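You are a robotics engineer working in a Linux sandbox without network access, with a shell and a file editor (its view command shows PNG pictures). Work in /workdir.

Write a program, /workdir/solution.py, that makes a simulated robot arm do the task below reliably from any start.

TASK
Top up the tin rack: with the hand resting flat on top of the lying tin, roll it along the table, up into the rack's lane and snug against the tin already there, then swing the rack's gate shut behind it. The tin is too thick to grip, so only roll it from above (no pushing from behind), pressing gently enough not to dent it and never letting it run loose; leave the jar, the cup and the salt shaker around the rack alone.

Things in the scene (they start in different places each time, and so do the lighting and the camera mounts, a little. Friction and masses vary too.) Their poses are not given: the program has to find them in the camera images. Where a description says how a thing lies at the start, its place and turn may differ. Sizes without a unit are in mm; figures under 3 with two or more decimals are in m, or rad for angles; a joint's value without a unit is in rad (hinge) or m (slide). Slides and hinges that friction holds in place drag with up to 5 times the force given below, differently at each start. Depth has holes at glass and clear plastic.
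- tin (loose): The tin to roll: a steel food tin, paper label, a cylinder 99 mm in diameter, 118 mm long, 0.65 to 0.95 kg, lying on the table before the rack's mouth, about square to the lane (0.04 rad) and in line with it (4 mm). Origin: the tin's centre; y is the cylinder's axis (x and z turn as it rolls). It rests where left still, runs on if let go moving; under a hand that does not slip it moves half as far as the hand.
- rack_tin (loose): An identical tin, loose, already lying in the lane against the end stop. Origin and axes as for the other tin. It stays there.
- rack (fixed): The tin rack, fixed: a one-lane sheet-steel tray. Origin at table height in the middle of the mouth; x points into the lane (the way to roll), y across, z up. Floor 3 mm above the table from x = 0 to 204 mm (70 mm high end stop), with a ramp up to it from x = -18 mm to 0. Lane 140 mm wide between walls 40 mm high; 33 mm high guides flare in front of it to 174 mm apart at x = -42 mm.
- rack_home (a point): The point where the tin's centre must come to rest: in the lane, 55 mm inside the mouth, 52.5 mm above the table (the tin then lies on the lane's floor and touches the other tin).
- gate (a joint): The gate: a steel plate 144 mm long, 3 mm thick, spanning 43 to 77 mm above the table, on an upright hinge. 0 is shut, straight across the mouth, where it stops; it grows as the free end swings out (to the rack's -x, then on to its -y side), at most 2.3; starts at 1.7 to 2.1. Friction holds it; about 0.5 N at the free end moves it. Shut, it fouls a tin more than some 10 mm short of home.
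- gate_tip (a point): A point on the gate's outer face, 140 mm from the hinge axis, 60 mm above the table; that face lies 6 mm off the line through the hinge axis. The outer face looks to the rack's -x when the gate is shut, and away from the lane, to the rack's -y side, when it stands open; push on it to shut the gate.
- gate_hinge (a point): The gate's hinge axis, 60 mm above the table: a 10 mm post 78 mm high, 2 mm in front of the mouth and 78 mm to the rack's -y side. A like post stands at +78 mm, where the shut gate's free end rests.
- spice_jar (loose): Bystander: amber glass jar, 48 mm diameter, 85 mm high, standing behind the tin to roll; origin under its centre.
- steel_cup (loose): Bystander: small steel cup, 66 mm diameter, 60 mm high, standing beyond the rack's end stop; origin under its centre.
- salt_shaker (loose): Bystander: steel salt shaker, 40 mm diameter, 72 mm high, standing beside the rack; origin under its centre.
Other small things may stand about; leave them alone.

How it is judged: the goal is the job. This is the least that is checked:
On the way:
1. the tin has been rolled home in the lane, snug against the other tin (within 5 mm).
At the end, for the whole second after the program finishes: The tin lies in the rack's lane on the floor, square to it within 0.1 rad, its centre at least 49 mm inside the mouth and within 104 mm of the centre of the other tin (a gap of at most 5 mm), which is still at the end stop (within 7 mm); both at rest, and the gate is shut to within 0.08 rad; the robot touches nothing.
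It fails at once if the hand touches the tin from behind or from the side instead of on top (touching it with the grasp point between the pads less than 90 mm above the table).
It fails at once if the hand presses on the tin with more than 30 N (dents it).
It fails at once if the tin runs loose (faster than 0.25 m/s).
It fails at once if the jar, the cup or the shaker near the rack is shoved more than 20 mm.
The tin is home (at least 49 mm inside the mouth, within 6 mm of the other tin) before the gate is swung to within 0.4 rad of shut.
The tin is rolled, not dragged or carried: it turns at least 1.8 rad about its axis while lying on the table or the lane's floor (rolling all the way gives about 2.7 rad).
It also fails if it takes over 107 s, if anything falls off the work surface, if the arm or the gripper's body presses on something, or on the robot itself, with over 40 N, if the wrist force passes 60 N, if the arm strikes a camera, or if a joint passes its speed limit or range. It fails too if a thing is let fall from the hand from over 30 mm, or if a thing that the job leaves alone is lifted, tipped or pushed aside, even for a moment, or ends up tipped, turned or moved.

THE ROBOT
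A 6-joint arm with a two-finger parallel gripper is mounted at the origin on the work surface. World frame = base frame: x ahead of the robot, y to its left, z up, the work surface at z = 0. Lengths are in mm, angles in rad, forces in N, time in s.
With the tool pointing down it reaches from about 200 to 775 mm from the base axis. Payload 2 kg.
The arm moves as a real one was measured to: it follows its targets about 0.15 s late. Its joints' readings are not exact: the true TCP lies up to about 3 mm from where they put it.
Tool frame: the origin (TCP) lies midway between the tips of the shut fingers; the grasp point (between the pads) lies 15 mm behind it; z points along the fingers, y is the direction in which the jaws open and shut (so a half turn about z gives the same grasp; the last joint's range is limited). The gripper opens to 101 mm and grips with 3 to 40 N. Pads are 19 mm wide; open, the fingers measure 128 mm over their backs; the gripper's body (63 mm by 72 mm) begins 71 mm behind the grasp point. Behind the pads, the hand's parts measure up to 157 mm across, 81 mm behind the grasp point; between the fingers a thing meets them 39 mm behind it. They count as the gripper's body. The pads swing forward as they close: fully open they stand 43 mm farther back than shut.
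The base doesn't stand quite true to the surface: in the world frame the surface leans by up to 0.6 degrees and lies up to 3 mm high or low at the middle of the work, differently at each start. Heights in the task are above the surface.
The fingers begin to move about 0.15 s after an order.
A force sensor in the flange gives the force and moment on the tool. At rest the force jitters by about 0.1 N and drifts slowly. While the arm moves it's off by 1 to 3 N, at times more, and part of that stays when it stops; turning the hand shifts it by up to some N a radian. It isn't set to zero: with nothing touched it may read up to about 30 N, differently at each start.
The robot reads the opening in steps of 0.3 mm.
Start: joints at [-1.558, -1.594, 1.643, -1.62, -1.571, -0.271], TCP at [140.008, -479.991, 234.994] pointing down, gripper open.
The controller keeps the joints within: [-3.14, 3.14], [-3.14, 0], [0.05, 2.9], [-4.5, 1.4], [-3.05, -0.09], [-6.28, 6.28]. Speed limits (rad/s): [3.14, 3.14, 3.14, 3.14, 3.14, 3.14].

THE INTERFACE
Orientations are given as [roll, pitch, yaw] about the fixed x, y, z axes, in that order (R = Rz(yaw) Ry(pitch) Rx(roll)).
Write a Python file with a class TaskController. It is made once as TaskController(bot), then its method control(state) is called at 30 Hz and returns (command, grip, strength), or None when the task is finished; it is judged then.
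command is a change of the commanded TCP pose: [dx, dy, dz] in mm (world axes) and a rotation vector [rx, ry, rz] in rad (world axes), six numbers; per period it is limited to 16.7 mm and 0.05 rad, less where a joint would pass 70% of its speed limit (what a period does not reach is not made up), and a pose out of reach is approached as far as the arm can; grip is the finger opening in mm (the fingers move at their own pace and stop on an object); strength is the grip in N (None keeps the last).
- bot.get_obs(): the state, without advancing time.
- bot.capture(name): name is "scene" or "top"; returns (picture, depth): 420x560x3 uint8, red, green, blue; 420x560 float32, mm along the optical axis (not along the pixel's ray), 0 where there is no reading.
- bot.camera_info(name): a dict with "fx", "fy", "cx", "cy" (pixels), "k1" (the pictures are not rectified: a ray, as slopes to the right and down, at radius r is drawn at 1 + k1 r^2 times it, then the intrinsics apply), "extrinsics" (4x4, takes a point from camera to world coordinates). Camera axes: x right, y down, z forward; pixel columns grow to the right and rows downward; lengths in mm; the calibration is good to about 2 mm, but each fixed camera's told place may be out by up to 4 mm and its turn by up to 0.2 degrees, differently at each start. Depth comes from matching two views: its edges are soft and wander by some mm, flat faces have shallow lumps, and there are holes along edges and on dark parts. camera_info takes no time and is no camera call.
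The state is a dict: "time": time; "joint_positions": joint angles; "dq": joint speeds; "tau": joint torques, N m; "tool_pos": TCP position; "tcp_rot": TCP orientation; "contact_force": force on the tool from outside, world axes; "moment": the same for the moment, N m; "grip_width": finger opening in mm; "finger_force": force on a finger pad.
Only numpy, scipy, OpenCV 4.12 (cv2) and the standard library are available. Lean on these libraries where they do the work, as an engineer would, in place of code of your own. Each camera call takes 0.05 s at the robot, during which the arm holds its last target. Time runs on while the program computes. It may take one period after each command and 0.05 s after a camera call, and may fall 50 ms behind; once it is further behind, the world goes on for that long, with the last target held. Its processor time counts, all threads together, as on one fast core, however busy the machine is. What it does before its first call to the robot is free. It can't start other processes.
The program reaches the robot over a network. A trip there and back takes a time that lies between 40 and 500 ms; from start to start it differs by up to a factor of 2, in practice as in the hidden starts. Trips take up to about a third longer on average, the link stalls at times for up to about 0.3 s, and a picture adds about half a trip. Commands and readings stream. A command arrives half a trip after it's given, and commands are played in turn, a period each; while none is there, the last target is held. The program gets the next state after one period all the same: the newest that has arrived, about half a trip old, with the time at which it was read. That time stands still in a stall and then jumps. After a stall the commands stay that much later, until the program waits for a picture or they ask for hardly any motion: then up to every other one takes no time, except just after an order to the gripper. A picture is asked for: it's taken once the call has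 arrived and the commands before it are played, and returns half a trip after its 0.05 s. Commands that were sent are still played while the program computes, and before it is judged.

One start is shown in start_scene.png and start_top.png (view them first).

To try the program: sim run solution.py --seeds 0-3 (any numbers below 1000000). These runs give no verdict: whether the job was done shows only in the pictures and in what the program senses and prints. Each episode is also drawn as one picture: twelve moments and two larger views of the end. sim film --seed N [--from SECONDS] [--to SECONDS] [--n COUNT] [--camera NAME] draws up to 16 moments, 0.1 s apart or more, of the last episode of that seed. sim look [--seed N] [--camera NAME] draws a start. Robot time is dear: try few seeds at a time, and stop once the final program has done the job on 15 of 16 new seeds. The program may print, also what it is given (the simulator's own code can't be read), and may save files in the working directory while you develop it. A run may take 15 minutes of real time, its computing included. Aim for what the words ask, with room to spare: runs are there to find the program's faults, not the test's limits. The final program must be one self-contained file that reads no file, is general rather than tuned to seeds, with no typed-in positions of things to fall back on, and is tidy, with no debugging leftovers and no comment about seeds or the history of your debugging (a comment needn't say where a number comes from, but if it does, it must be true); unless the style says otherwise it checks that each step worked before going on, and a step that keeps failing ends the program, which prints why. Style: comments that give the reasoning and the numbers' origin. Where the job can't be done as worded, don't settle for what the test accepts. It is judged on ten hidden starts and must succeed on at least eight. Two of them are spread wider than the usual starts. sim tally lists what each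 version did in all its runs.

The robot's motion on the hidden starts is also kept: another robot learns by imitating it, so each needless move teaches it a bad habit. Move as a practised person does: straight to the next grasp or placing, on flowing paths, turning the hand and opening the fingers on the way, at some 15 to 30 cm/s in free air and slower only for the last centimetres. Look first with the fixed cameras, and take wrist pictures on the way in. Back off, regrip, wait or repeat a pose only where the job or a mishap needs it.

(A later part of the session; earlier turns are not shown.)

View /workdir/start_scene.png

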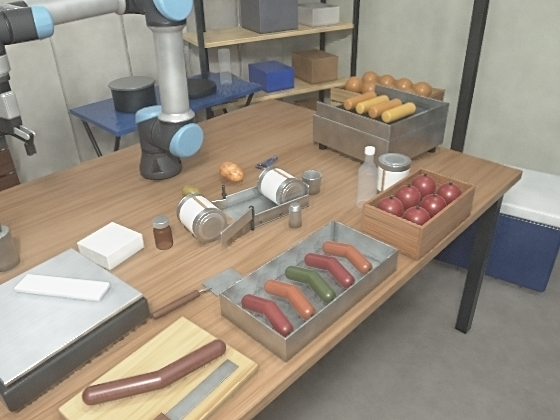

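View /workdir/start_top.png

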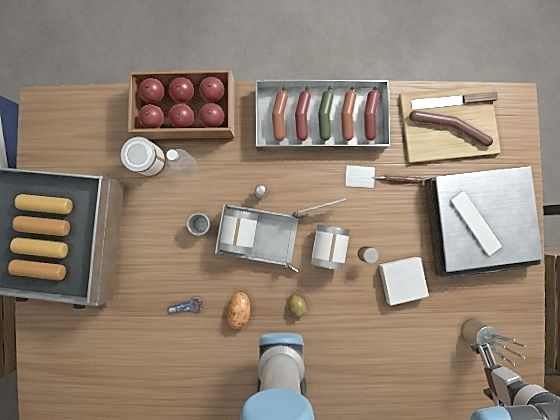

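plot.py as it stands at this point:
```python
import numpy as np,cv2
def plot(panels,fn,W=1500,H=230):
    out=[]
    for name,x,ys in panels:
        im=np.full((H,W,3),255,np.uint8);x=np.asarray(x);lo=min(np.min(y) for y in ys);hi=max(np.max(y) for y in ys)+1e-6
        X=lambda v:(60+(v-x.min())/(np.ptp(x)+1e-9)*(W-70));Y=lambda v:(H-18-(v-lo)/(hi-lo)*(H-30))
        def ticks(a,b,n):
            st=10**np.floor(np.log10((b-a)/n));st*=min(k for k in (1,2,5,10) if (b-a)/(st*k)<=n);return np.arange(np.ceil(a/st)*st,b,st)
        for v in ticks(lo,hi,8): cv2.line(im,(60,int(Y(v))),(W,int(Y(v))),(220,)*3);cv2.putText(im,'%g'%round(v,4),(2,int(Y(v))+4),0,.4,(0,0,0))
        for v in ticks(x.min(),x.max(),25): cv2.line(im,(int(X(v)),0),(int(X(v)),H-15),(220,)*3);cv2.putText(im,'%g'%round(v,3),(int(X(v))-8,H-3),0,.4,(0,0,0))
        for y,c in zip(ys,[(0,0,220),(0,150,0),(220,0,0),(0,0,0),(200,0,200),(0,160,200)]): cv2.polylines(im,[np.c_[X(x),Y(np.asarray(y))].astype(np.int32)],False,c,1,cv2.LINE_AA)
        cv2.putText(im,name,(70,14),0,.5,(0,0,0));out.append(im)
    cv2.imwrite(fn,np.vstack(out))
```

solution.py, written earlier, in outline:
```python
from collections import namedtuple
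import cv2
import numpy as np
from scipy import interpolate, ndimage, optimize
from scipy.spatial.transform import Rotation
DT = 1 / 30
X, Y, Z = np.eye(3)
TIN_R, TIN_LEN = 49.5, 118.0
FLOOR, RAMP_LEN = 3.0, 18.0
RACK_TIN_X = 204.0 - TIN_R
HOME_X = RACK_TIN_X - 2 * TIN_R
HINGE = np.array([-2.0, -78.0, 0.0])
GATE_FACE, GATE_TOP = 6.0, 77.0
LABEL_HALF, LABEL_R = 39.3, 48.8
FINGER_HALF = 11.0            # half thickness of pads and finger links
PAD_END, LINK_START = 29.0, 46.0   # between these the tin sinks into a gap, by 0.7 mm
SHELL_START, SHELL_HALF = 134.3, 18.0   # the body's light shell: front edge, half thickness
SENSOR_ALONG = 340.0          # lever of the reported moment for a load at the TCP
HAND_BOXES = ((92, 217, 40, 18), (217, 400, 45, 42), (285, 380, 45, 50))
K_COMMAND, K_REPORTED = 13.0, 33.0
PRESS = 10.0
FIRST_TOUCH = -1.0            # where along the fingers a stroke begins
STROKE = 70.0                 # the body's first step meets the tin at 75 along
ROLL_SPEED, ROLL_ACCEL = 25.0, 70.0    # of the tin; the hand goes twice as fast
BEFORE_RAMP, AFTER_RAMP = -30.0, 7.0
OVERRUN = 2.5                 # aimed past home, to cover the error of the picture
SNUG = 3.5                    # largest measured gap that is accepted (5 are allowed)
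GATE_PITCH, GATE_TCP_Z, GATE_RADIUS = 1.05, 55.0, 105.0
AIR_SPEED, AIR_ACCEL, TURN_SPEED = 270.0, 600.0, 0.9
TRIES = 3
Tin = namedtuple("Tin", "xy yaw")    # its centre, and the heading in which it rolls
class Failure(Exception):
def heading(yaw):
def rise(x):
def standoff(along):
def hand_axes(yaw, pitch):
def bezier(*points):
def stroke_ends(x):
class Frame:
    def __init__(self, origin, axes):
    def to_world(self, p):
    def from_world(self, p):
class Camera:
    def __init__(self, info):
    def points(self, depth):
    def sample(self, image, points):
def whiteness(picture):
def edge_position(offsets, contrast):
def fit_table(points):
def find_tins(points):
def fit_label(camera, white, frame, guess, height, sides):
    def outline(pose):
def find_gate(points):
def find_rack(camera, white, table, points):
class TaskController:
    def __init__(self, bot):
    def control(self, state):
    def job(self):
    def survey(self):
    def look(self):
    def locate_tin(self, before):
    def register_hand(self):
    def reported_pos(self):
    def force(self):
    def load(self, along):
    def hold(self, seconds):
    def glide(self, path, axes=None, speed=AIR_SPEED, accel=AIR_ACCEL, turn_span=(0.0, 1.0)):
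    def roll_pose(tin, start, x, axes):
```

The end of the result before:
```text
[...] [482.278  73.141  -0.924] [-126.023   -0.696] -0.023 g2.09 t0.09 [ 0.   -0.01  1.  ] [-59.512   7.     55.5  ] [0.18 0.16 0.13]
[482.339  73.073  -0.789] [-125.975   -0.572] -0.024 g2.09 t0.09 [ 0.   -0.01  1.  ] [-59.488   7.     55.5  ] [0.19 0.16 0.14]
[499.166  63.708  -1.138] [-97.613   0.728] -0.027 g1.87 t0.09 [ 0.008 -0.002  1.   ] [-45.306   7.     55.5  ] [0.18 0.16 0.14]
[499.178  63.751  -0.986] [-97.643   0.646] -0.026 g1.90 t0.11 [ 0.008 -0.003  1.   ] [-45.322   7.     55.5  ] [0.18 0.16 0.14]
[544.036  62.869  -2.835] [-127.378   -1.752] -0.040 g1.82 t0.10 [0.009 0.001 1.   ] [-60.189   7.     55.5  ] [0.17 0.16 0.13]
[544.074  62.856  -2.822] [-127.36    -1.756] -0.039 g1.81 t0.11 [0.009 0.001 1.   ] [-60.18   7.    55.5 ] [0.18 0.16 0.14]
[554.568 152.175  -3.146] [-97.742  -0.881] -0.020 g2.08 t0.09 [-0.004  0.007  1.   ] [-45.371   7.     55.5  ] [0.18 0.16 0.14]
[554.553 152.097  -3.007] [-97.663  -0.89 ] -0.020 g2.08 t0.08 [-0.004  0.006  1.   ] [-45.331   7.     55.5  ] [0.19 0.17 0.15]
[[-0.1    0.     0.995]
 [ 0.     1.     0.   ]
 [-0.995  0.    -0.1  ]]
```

```bash
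cd /workdir; sed -i 's/^HAND_BOXES = .*/HAND_BOXES = ((92, 217, 40, 18), (217, 240, 35, 32), (240, 400, 42, 40), (295, 375, 42, 50))/' solution.py; mkdir -p logs; cat > devtail.py <<'E'

import pickle
_Base=TaskController
class TaskController(_Base):
    def __init__(s,bot):
        super().__init__(bot);s.log=[];s.tag='';s.pics=[];s.along=0
    def look(s):
        pic,depth=s.bot.capture('top');s.pics.append((pic,depth,s.pos,s.axes))
        return whiteness(pic), s.rack.from_world(s.camera.points(depth))
    def survey(s):
        r=super().survey();print('tin',r[0].xy.round(1),'yaw %.3f gate %.2f'%(r[0].yaw,r[1]),'rack',s.rack.origin.round(),'%.2f'%np.arctan2(-s.rack.axes[0,0],s.rack.axes[1,0]));return r
    def register_hand(s):
        super().register_hand();print('shift',s.shift.round(1))
    def locate_tin(s,b):
        r=super().locate_tin(b);print('tin now',r.xy.round(1),'%.3f'%r.yaw);return r
    def load(s,a):
        s.along=a;s.L=super().load(a);return s.L
    def wrap(s,tag,g):
        s.tag=tag;t=s.state['time'];n=len(s.log);r=yield from g;s.tag=''
        L=[l[4] for l in s.log[n:]] or [0]
        print('  %s %.1f-%.1f'%(tag,t,s.state['time']),r if not isinstance(r,float) else 'bias %.2f load %.1f..%.1f pitch %.2f'%(r,min(L[8:] or [0]),max(L),-s.axes[2,2]));return r
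    def land(s,*a): return (yield from s.wrap('land',super().land(*a)))
    def stroke(s,*a): return (yield from s.wrap('stroke',super().stroke(*a)))
    def shut_gate(s,*a):
        r=yield from s.wrap('gate',super().shut_gate(*a));print('   deepest',round(max(l[2][0] for l in s.log[-60:] if l[0]=='gate')-s.gate_pose(0)[0],1));return r
    def control(s,st):
        s.L=0;r=super().control(st)
        if s.rack is not None:
            s.log.append((s.tag,st['time'],s.reported_pos(),s.pos,s.L,s.force(),s.along,st['moment']@s.rack.axes,st['joint_positions']))
        if r is None:
            for i in range(3): s.look()
            s.pics.append(s.bot.capture('scene'))
            name='logs/%d_%d.pkl'%tuple(s.rack.origin[:2]);print(name)
            pickle.dump((s.log,s.pics,s.bot.camera_info('top'),s.rack.origin,s.rack.axes),open(name,'wb'))
        return r
E
cat > pl.py <<'E'
from plot import *;import pickle,sys
log=pickle.load(open(sys.argv[1],'rb'))[0];T=np.array([l[1] for l in log]);A=lambda i:np.array([l[i] for l in log]);F=A(5)-A(5)[110];M=A(7)-A(7)[110]
plot([('Fx Fy Fz load',T,[F[:,0],F[:,1],F[:,2],A(4)]),('M',T,list(M.T)),('z',T,[np.clip(A(2)[:,2],90,125),np.clip(A(3)[:,2],90,125)]),('x y',T,[A(2)[:,0].clip(-200),A(2)[:,1].clip(-200,200)]),('speed',T,[np.r_[0,np.linalg.norm(np.diff(A(3),axis=0),axis=1)*30]])],'p.png',H=260)
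E
cat solution.py devtail.py > dev.py; sim run dev.py --seeds 2
```

```text
seed 2: ran (28.49 s, 0.05 s of it while the program computed)
  peaks (forces smoothed over 0.04 s; joint_speed as a share of its limit): {'wrist_N': 16.4, 'joint_speed': 0.33}
  printed:
    tin [-97.6   0.7] yaw -0.027 gate 1.87 rack [499.  64.  -1.] -0.22
    shift [-0.2  0.  -0.8]
      land 4.1-5.4 True
      stroke 5.4-7.9 bias 1.07 load 0.0..12.6 pitch 0.16
      land 9.1-10.1 True
      stroke 10.1-12.6 bias 0.87 load 0.0..14.1 pitch 0.16
      land 13.8-14.7 True
      stroke 14.7-17.6 bias 0.66 load 0.0..16.0 pitch 0.14
    tin now [55.9 -3.9] -0.002
      gate 19.5-25.5 True
       deepest 0.3
    Done: tin home (gap -0.4 mm), gate shut against its post.
    logs/499_63.pkl
seed 2 drawn, picture: /workdir/pics/film_10_2.png
1 run
```

```bash
cd /workdir; python3 pl.py logs/499_63.pkl
```

View /workdir/p.png

View /workdir/pics/film_10_2.png

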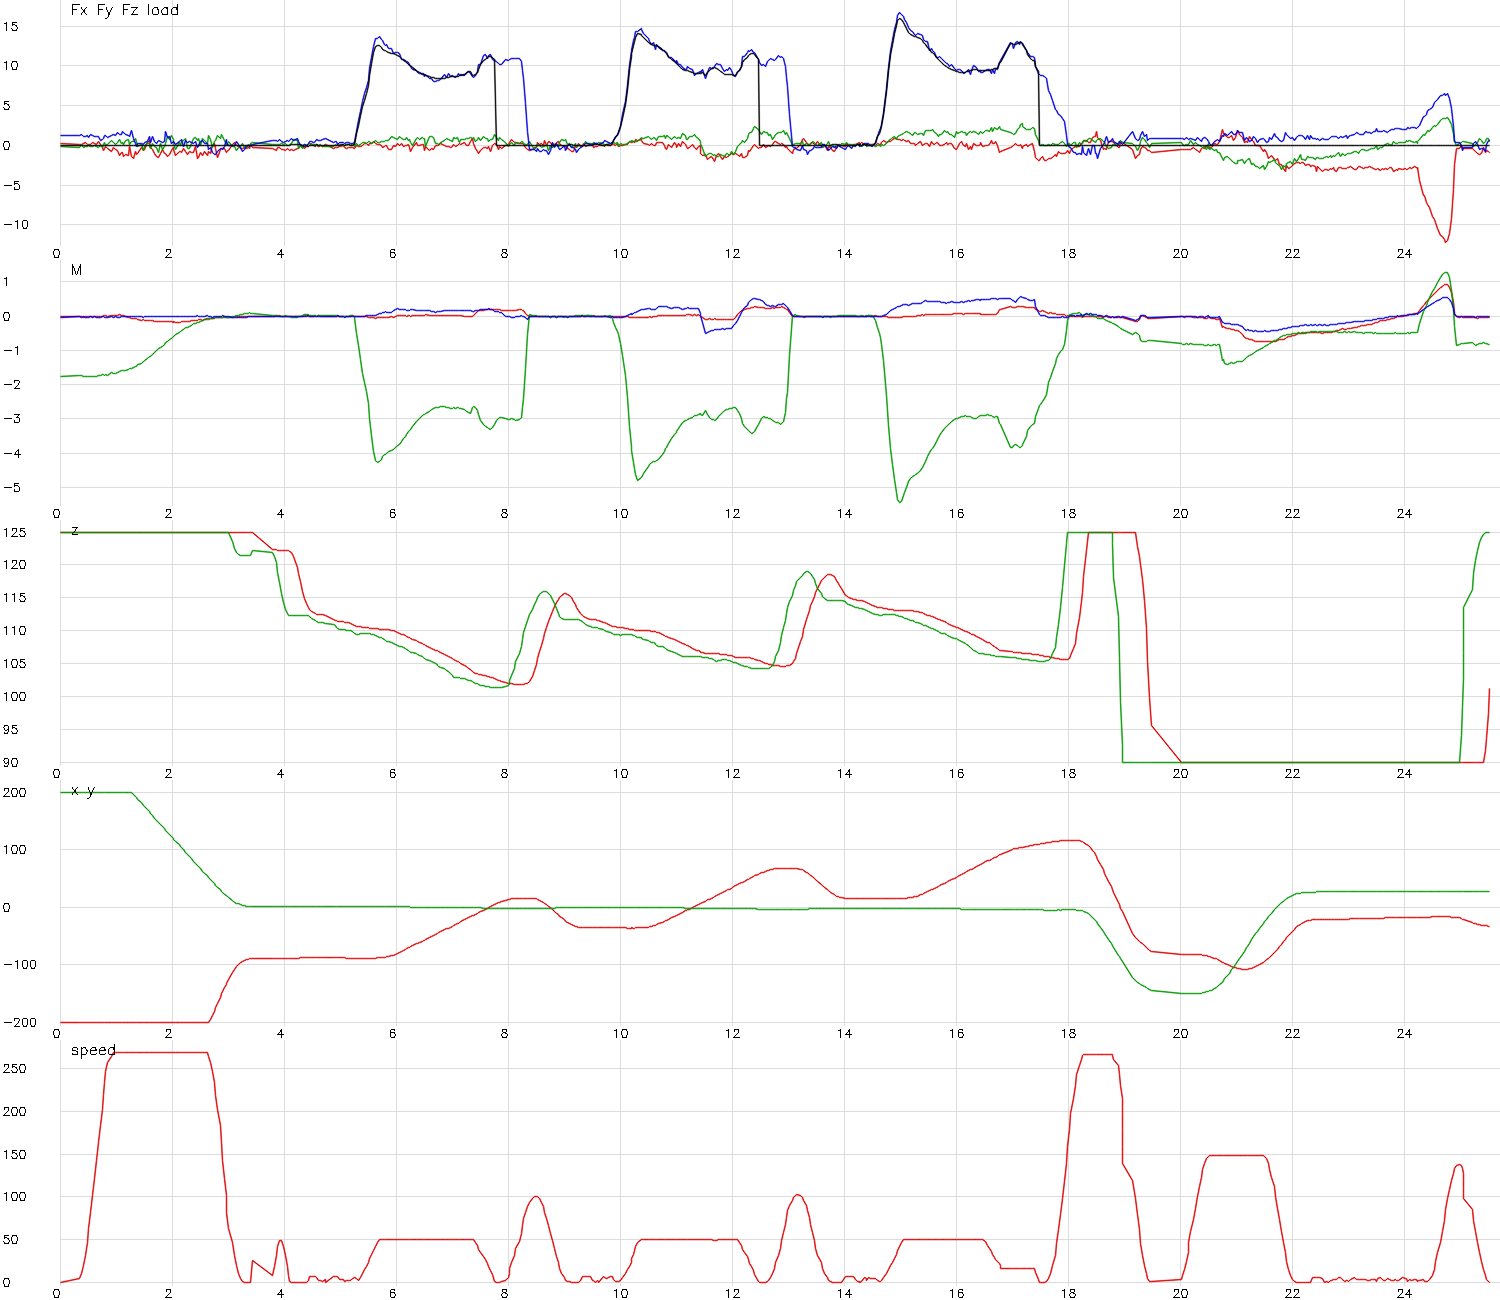

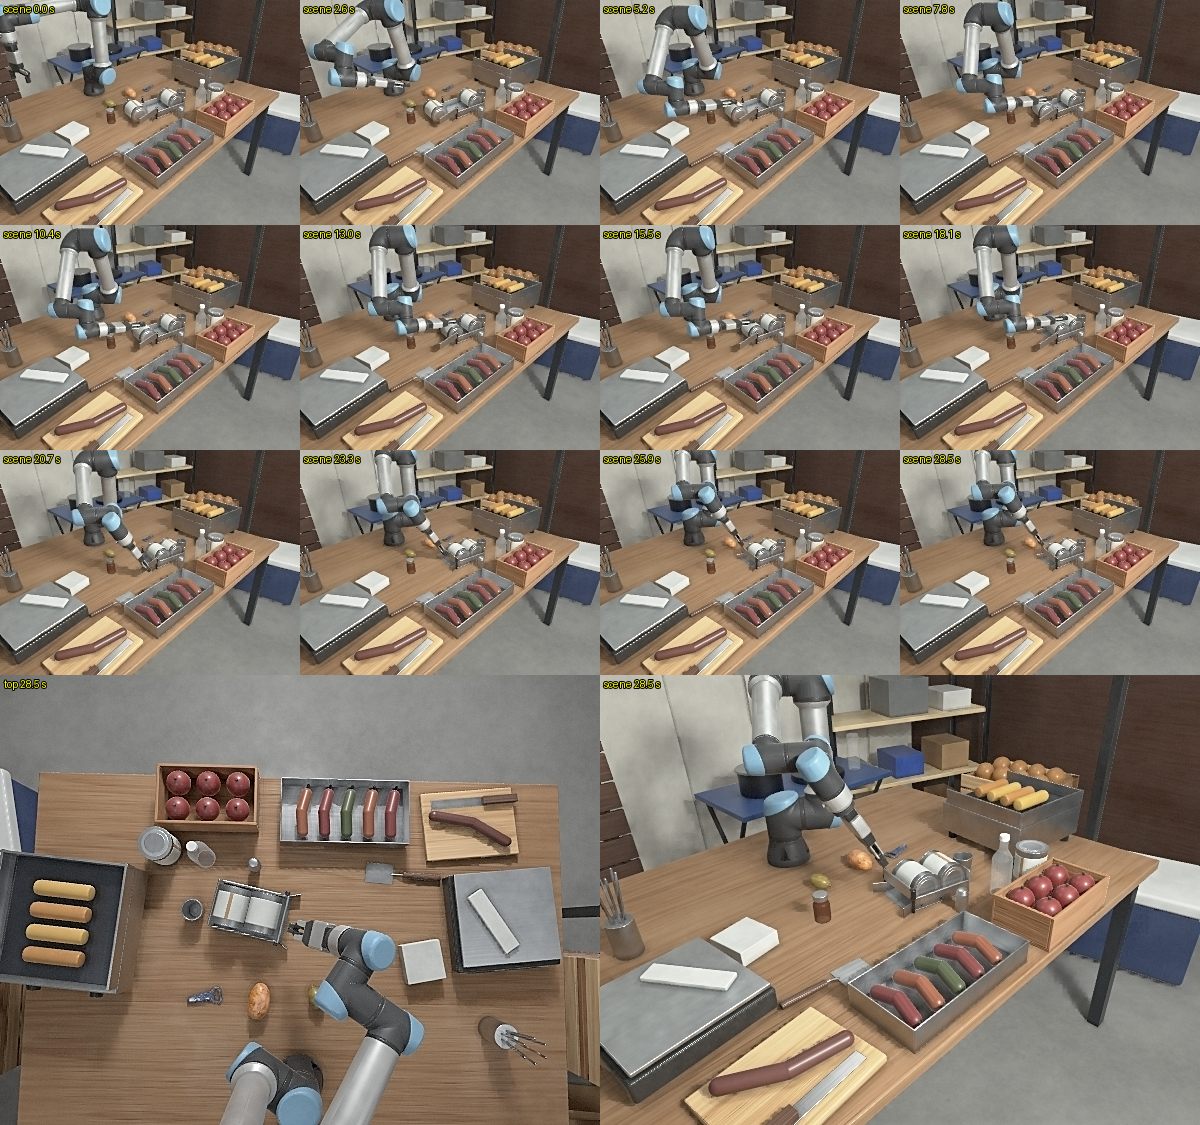

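```bash
cd /workdir; sim run dev.py --seeds 3-7
```

```text
seed 3: ran (57.54 s)
  peaks (forces smoothed over 0.04 s; joint_speed as a share of its limit): {'wrist_N': 17.87, 'joint_speed': 0.45}
  printed:
    tin [-126.    -0.7] yaw -0.023 gate 2.09 rack [482.  73.  -1.] 0.04
    shift [ 3.4 -0.1 -1.8]
      land 4.0-5.4 True
      stroke 5.4-8.6 bias -0.72 load 0.0..10.0 pitch 0.17
      land 9.9-10.6 True
      stroke 10.6-14.6 bias -2.83 load -0.1..11.5 pitch 0.15
      land 15.9-17.9 False
    tin now [-176.1    0. ] -0.021
    The tin lies 231.6 mm short; rolling it on.
    shift [ 3.2 -0.1 -4. ]
      land 22.5-23.5 True
      stroke 23.5-26.4 bias 1.06 load 0.0..11.4 pitch 0.11
      land 27.7-28.4 True
      stroke 28.4-31.3 bias 0.86 load 0.0..13.1 pitch 0.16
      land 32.6-33.2 True
      stroke 33.2-36.2 bias 0.97 load 0.0..14.3 pitch 0.15
      land 37.5-38.3 True
      stroke 38.3-41.2 bias 1.11 load 0.0..16.8 pitch 0.13
    tin now [51.9 -4. ] -0.016
    The tin lies 3.6 mm short; rolling it on.
    shift [ 4.5 -0.1 -2.6]
      land 46.0-47.2 True
      stroke 47.2-48.2 bias 0.21 load 0.0..13.5 pitch 0.13
    tin now [54.7 -4.5] 0.000
      gate 49.9-55.2 True
       deepest -1.0
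    Done: tin home (gap 0.8 mm), gate shut against its post.
    logs/482_73.pkl
seed 4: ran (28.47 s, 0.11 s of it while the program computed)
  peaks (forces smoothed over 0.04 s; joint_speed as a share of its limit): {'wrist_N': 17.08, 'joint_speed': 0.31}
  printed:
    tin [-97.7  -0.9] yaw -0.020 gate 2.08 rack [555. 152.  -3.] -0.23
    shift [ 2.6 -0.1  4.6]
      land 4.6-6.0 True
      stroke 6.0-8.5 bias 0.07 load 0.0..14.6 pitch 0.16
      land 9.7-10.7 True
      stroke 10.7-13.2 bias -0.18 load 0.0..16.0 pitch 0.15
      land 14.4-15.3 True
      stroke 15.3-18.2 bias -0.34 load 0.0..16.1 pitch 0.14
    tin now [55.4 -4.7] -0.001
      gate 20.1-25.6 True
       deepest -1.1
    Done: tin home (gap 0.1 mm), gate shut against its post.
    logs/554_152.pkl
seed 5: ran (51.99 s, 0.05 s of it while the program computed)
  peaks (forces smoothed over 0.04 s; joint_speed as a share of its limit): {'wrist_N': 24.59, 'joint_speed': 0.47}
  printed:
    tin [-127.4   -1.8] yaw -0.040 gate 1.82 rack [544.  63.  -3.] -0.12
    shift [ 1.4 -0.1  1.3]
      land 4.3-5.5 True
      stroke 5.5-8.6 bias 0.25 load 0.0..11.3 pitch 0.15
      land 9.9-10.7 True
      stroke 10.7-14.7 bias -1.72 load -0.2..12.5 pitch 0.14
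      land 16.0-18.4 False
    tin now [-166.3   -0.5] -0.048
    The tin lies 221.8 mm short; rolling it on.
    shift [ 1.1 -0.   2.4]
      land 22.9-24.4 True
      stroke 24.4-27.2 bias -0.59 load 0.0..10.7 pitch 0.11
      land 28.4-29.3 True
      stroke 29.3-32.1 bias -0.85 load 0.0..11.6 pitch 0.15
      land 33.4-34.1 True
      stroke 34.1-36.9 bias -1.05 load 0.0..10.8 pitch 0.14
      land 38.1-39.0 True
      stroke 39.0-41.9 bias -1.26 load 0.0..13.9 pitch 0.13
    tin now [ 55.6 -11. ] -0.013
      gate 43.8-49.4 True
       deepest 0.6
    Done: tin home (gap -0.1 mm), gate shut against its post.
    logs/544_62.pkl
seed 6: ran (27.06 s, 0.1 s of it while the program computed)
  peaks (forces smoothed over 0.04 s; joint_speed as a share of its limit): {'wrist_N': 13.35, 'joint_speed': 0.29}
  printed:
    tin [-75.9   1.2] yaw -0.005 gate 1.74 rack [508.  40.   2.] -0.07
    shift [ 3. -0. -2.]
      land 4.3-5.1 True
      stroke 5.1-7.4 bias 2.34 load 0.0..11.6 pitch 0.14
      land 8.4-9.4 True
      stroke 9.4-11.6 bias 2.25 load 0.0..12.0 pitch 0.15
      land 12.7-13.6 True
      stroke 13.6-16.3 bias 2.28 load 0.0..13.0 pitch 0.14
    tin now [55.9  0.5] 0.003
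      gate 18.2-24.4 True
       deepest 1.2
    Done: tin home (gap -0.4 mm), gate shut against its post.
    logs/508_40.pkl
seed 7: ran (27.12 s, 0.05 s of it while the program computed)
  peaks (forces smoothed over 0.04 s; joint_speed as a share of its limit): {'wrist_N': 13.99, 'joint_speed': 0.33}
  printed:
    tin [-113.5    1.5] yaw 0.031 gate 1.78 rack [532.  85.   2.] -0.15
    shift [ 3.2  0.1 -1.6]
      land 4.1-5.2 True
      stroke 5.2-8.1 bias 0.41 load 0.0..11.3 pitch 0.17
      land 9.3-10.0 True
      stroke 10.0-12.9 bias 0.23 load 0.0..12.9 pitch 0.16
      land 14.1-14.9 True
      stroke 14.9-17.8 bias 0.16 load 0.0..13.6 pitch 0.15
    tin now [55.9  6.1] 0.005
      gate 19.7-24.9 True
       deepest 0.9
    Done: tin home (gap -0.4 mm), gate shut against its post.
    logs/531_85.pkl
seed 3 drawn, picture: /workdir/pics/film_15_3.png
seed 4 drawn, picture: /workdir/pics/film_15_4.png
seed 5 drawn, picture: /workdir/pics/film_15_5.png
seed 6 drawn, picture: /workdir/pics/film_15_6.png
seed 7 drawn, picture: /workdir/pics/film_15_7.png
5 run
```

```bash
cd /workdir; cat > pl2.py <<'E'
from plot import *;import pickle,sys
ps=[]
for f in sys.argv[3:]:
    log=pickle.load(open(f,'rb'))[0];F0=log[115][5];log=[l for l in log if float(sys.argv[1])<l[1]<float(sys.argv[2])];T=np.array([l[1] for l in log]);A=lambda i:np.array([l[i] for l in log]);F=A(5)-F0
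    ps+=[('Fx Fy Fz load '+f,T,[F[:,0],F[:,1],F[:,2],A(4)]),('z',T,[np.clip(A(2)[:,2],90,125),np.clip(A(3)[:,2],90,125)]),('along',T,[A(6)])]
plot(ps,'p.png',H=220)
E
python3 pl2.py 4 17 logs/482_73.pkl logs/544_62.pkl; sim film --seed 3 --from 7.8 --to 15.3 --n 16 --camera top
```

View /workdir/p.png

```text
picture: /workdir/pics/part_0_3.png
```

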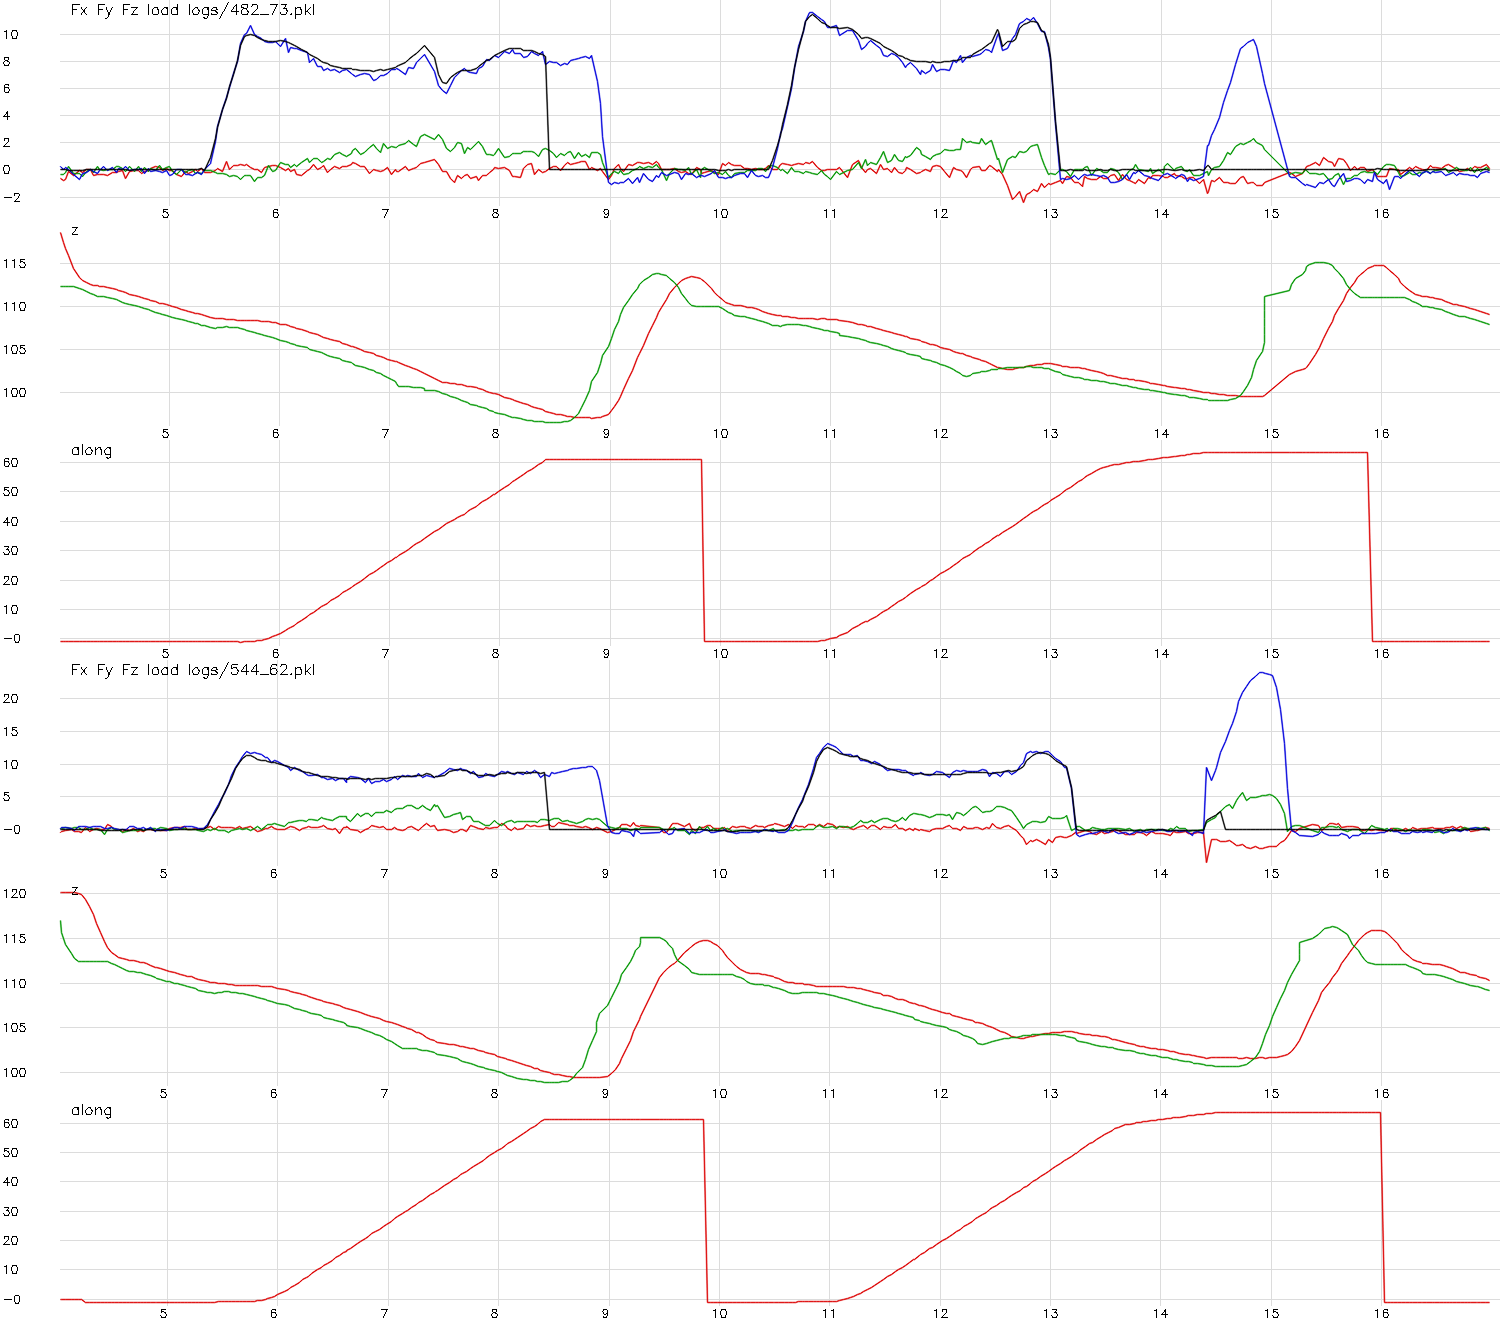

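```bash
cd /workdir; python3 pl2.py 27 49 logs/482_73.pkl logs/544_62.pkl; cat > a4.py <<'E'
import pickle,glob,numpy as np,sys
from solution import *
for f in sys.argv[1:]:
    log,pics,I,o,ax=pickle.load(open(f,'rb'));cam=Camera(I);R=Frame(o,ax)
    P=R.from_world(cam.points(pics[-2][1]));P0=R.from_world(cam.points(pics[0][1]))
    p=P[(P[...,2]>70)&(P[...,2]<95)&(P[...,0]<-140)&(P[...,0]>-330)&(abs(P[...,1])<90)]
    g=[l for l in log if l[0]=='gate']
    print(f,'jar',np.median(p,0).round() if len(p) else None,'q5',np.round([min(l[8][4] for l in log),max(l[8][4] for l in log)],2))
E
python3 a4.py logs/*
```

View /workdir/p.png

```text
logs/482_73.pkl jar [-285.  -18.   75.] q5 [-1.57 -0.57]
logs/499_63.pkl jar [-320.   84.   94.] q5 [-1.57 -0.38]
logs/508_40.pkl jar [-259.  -18.   82.] q5 [-1.57 -0.54]
logs/531_85.pkl jar [-157.  -26.   87.] q5 [-1.57 -0.41]
logs/544_62.pkl jar [-309.   68.   88.] q5 [-1.57 -0.39]
logs/554_152.pkl jar [-299.   10.   89.] q5 [-1.57 -0.19]
```

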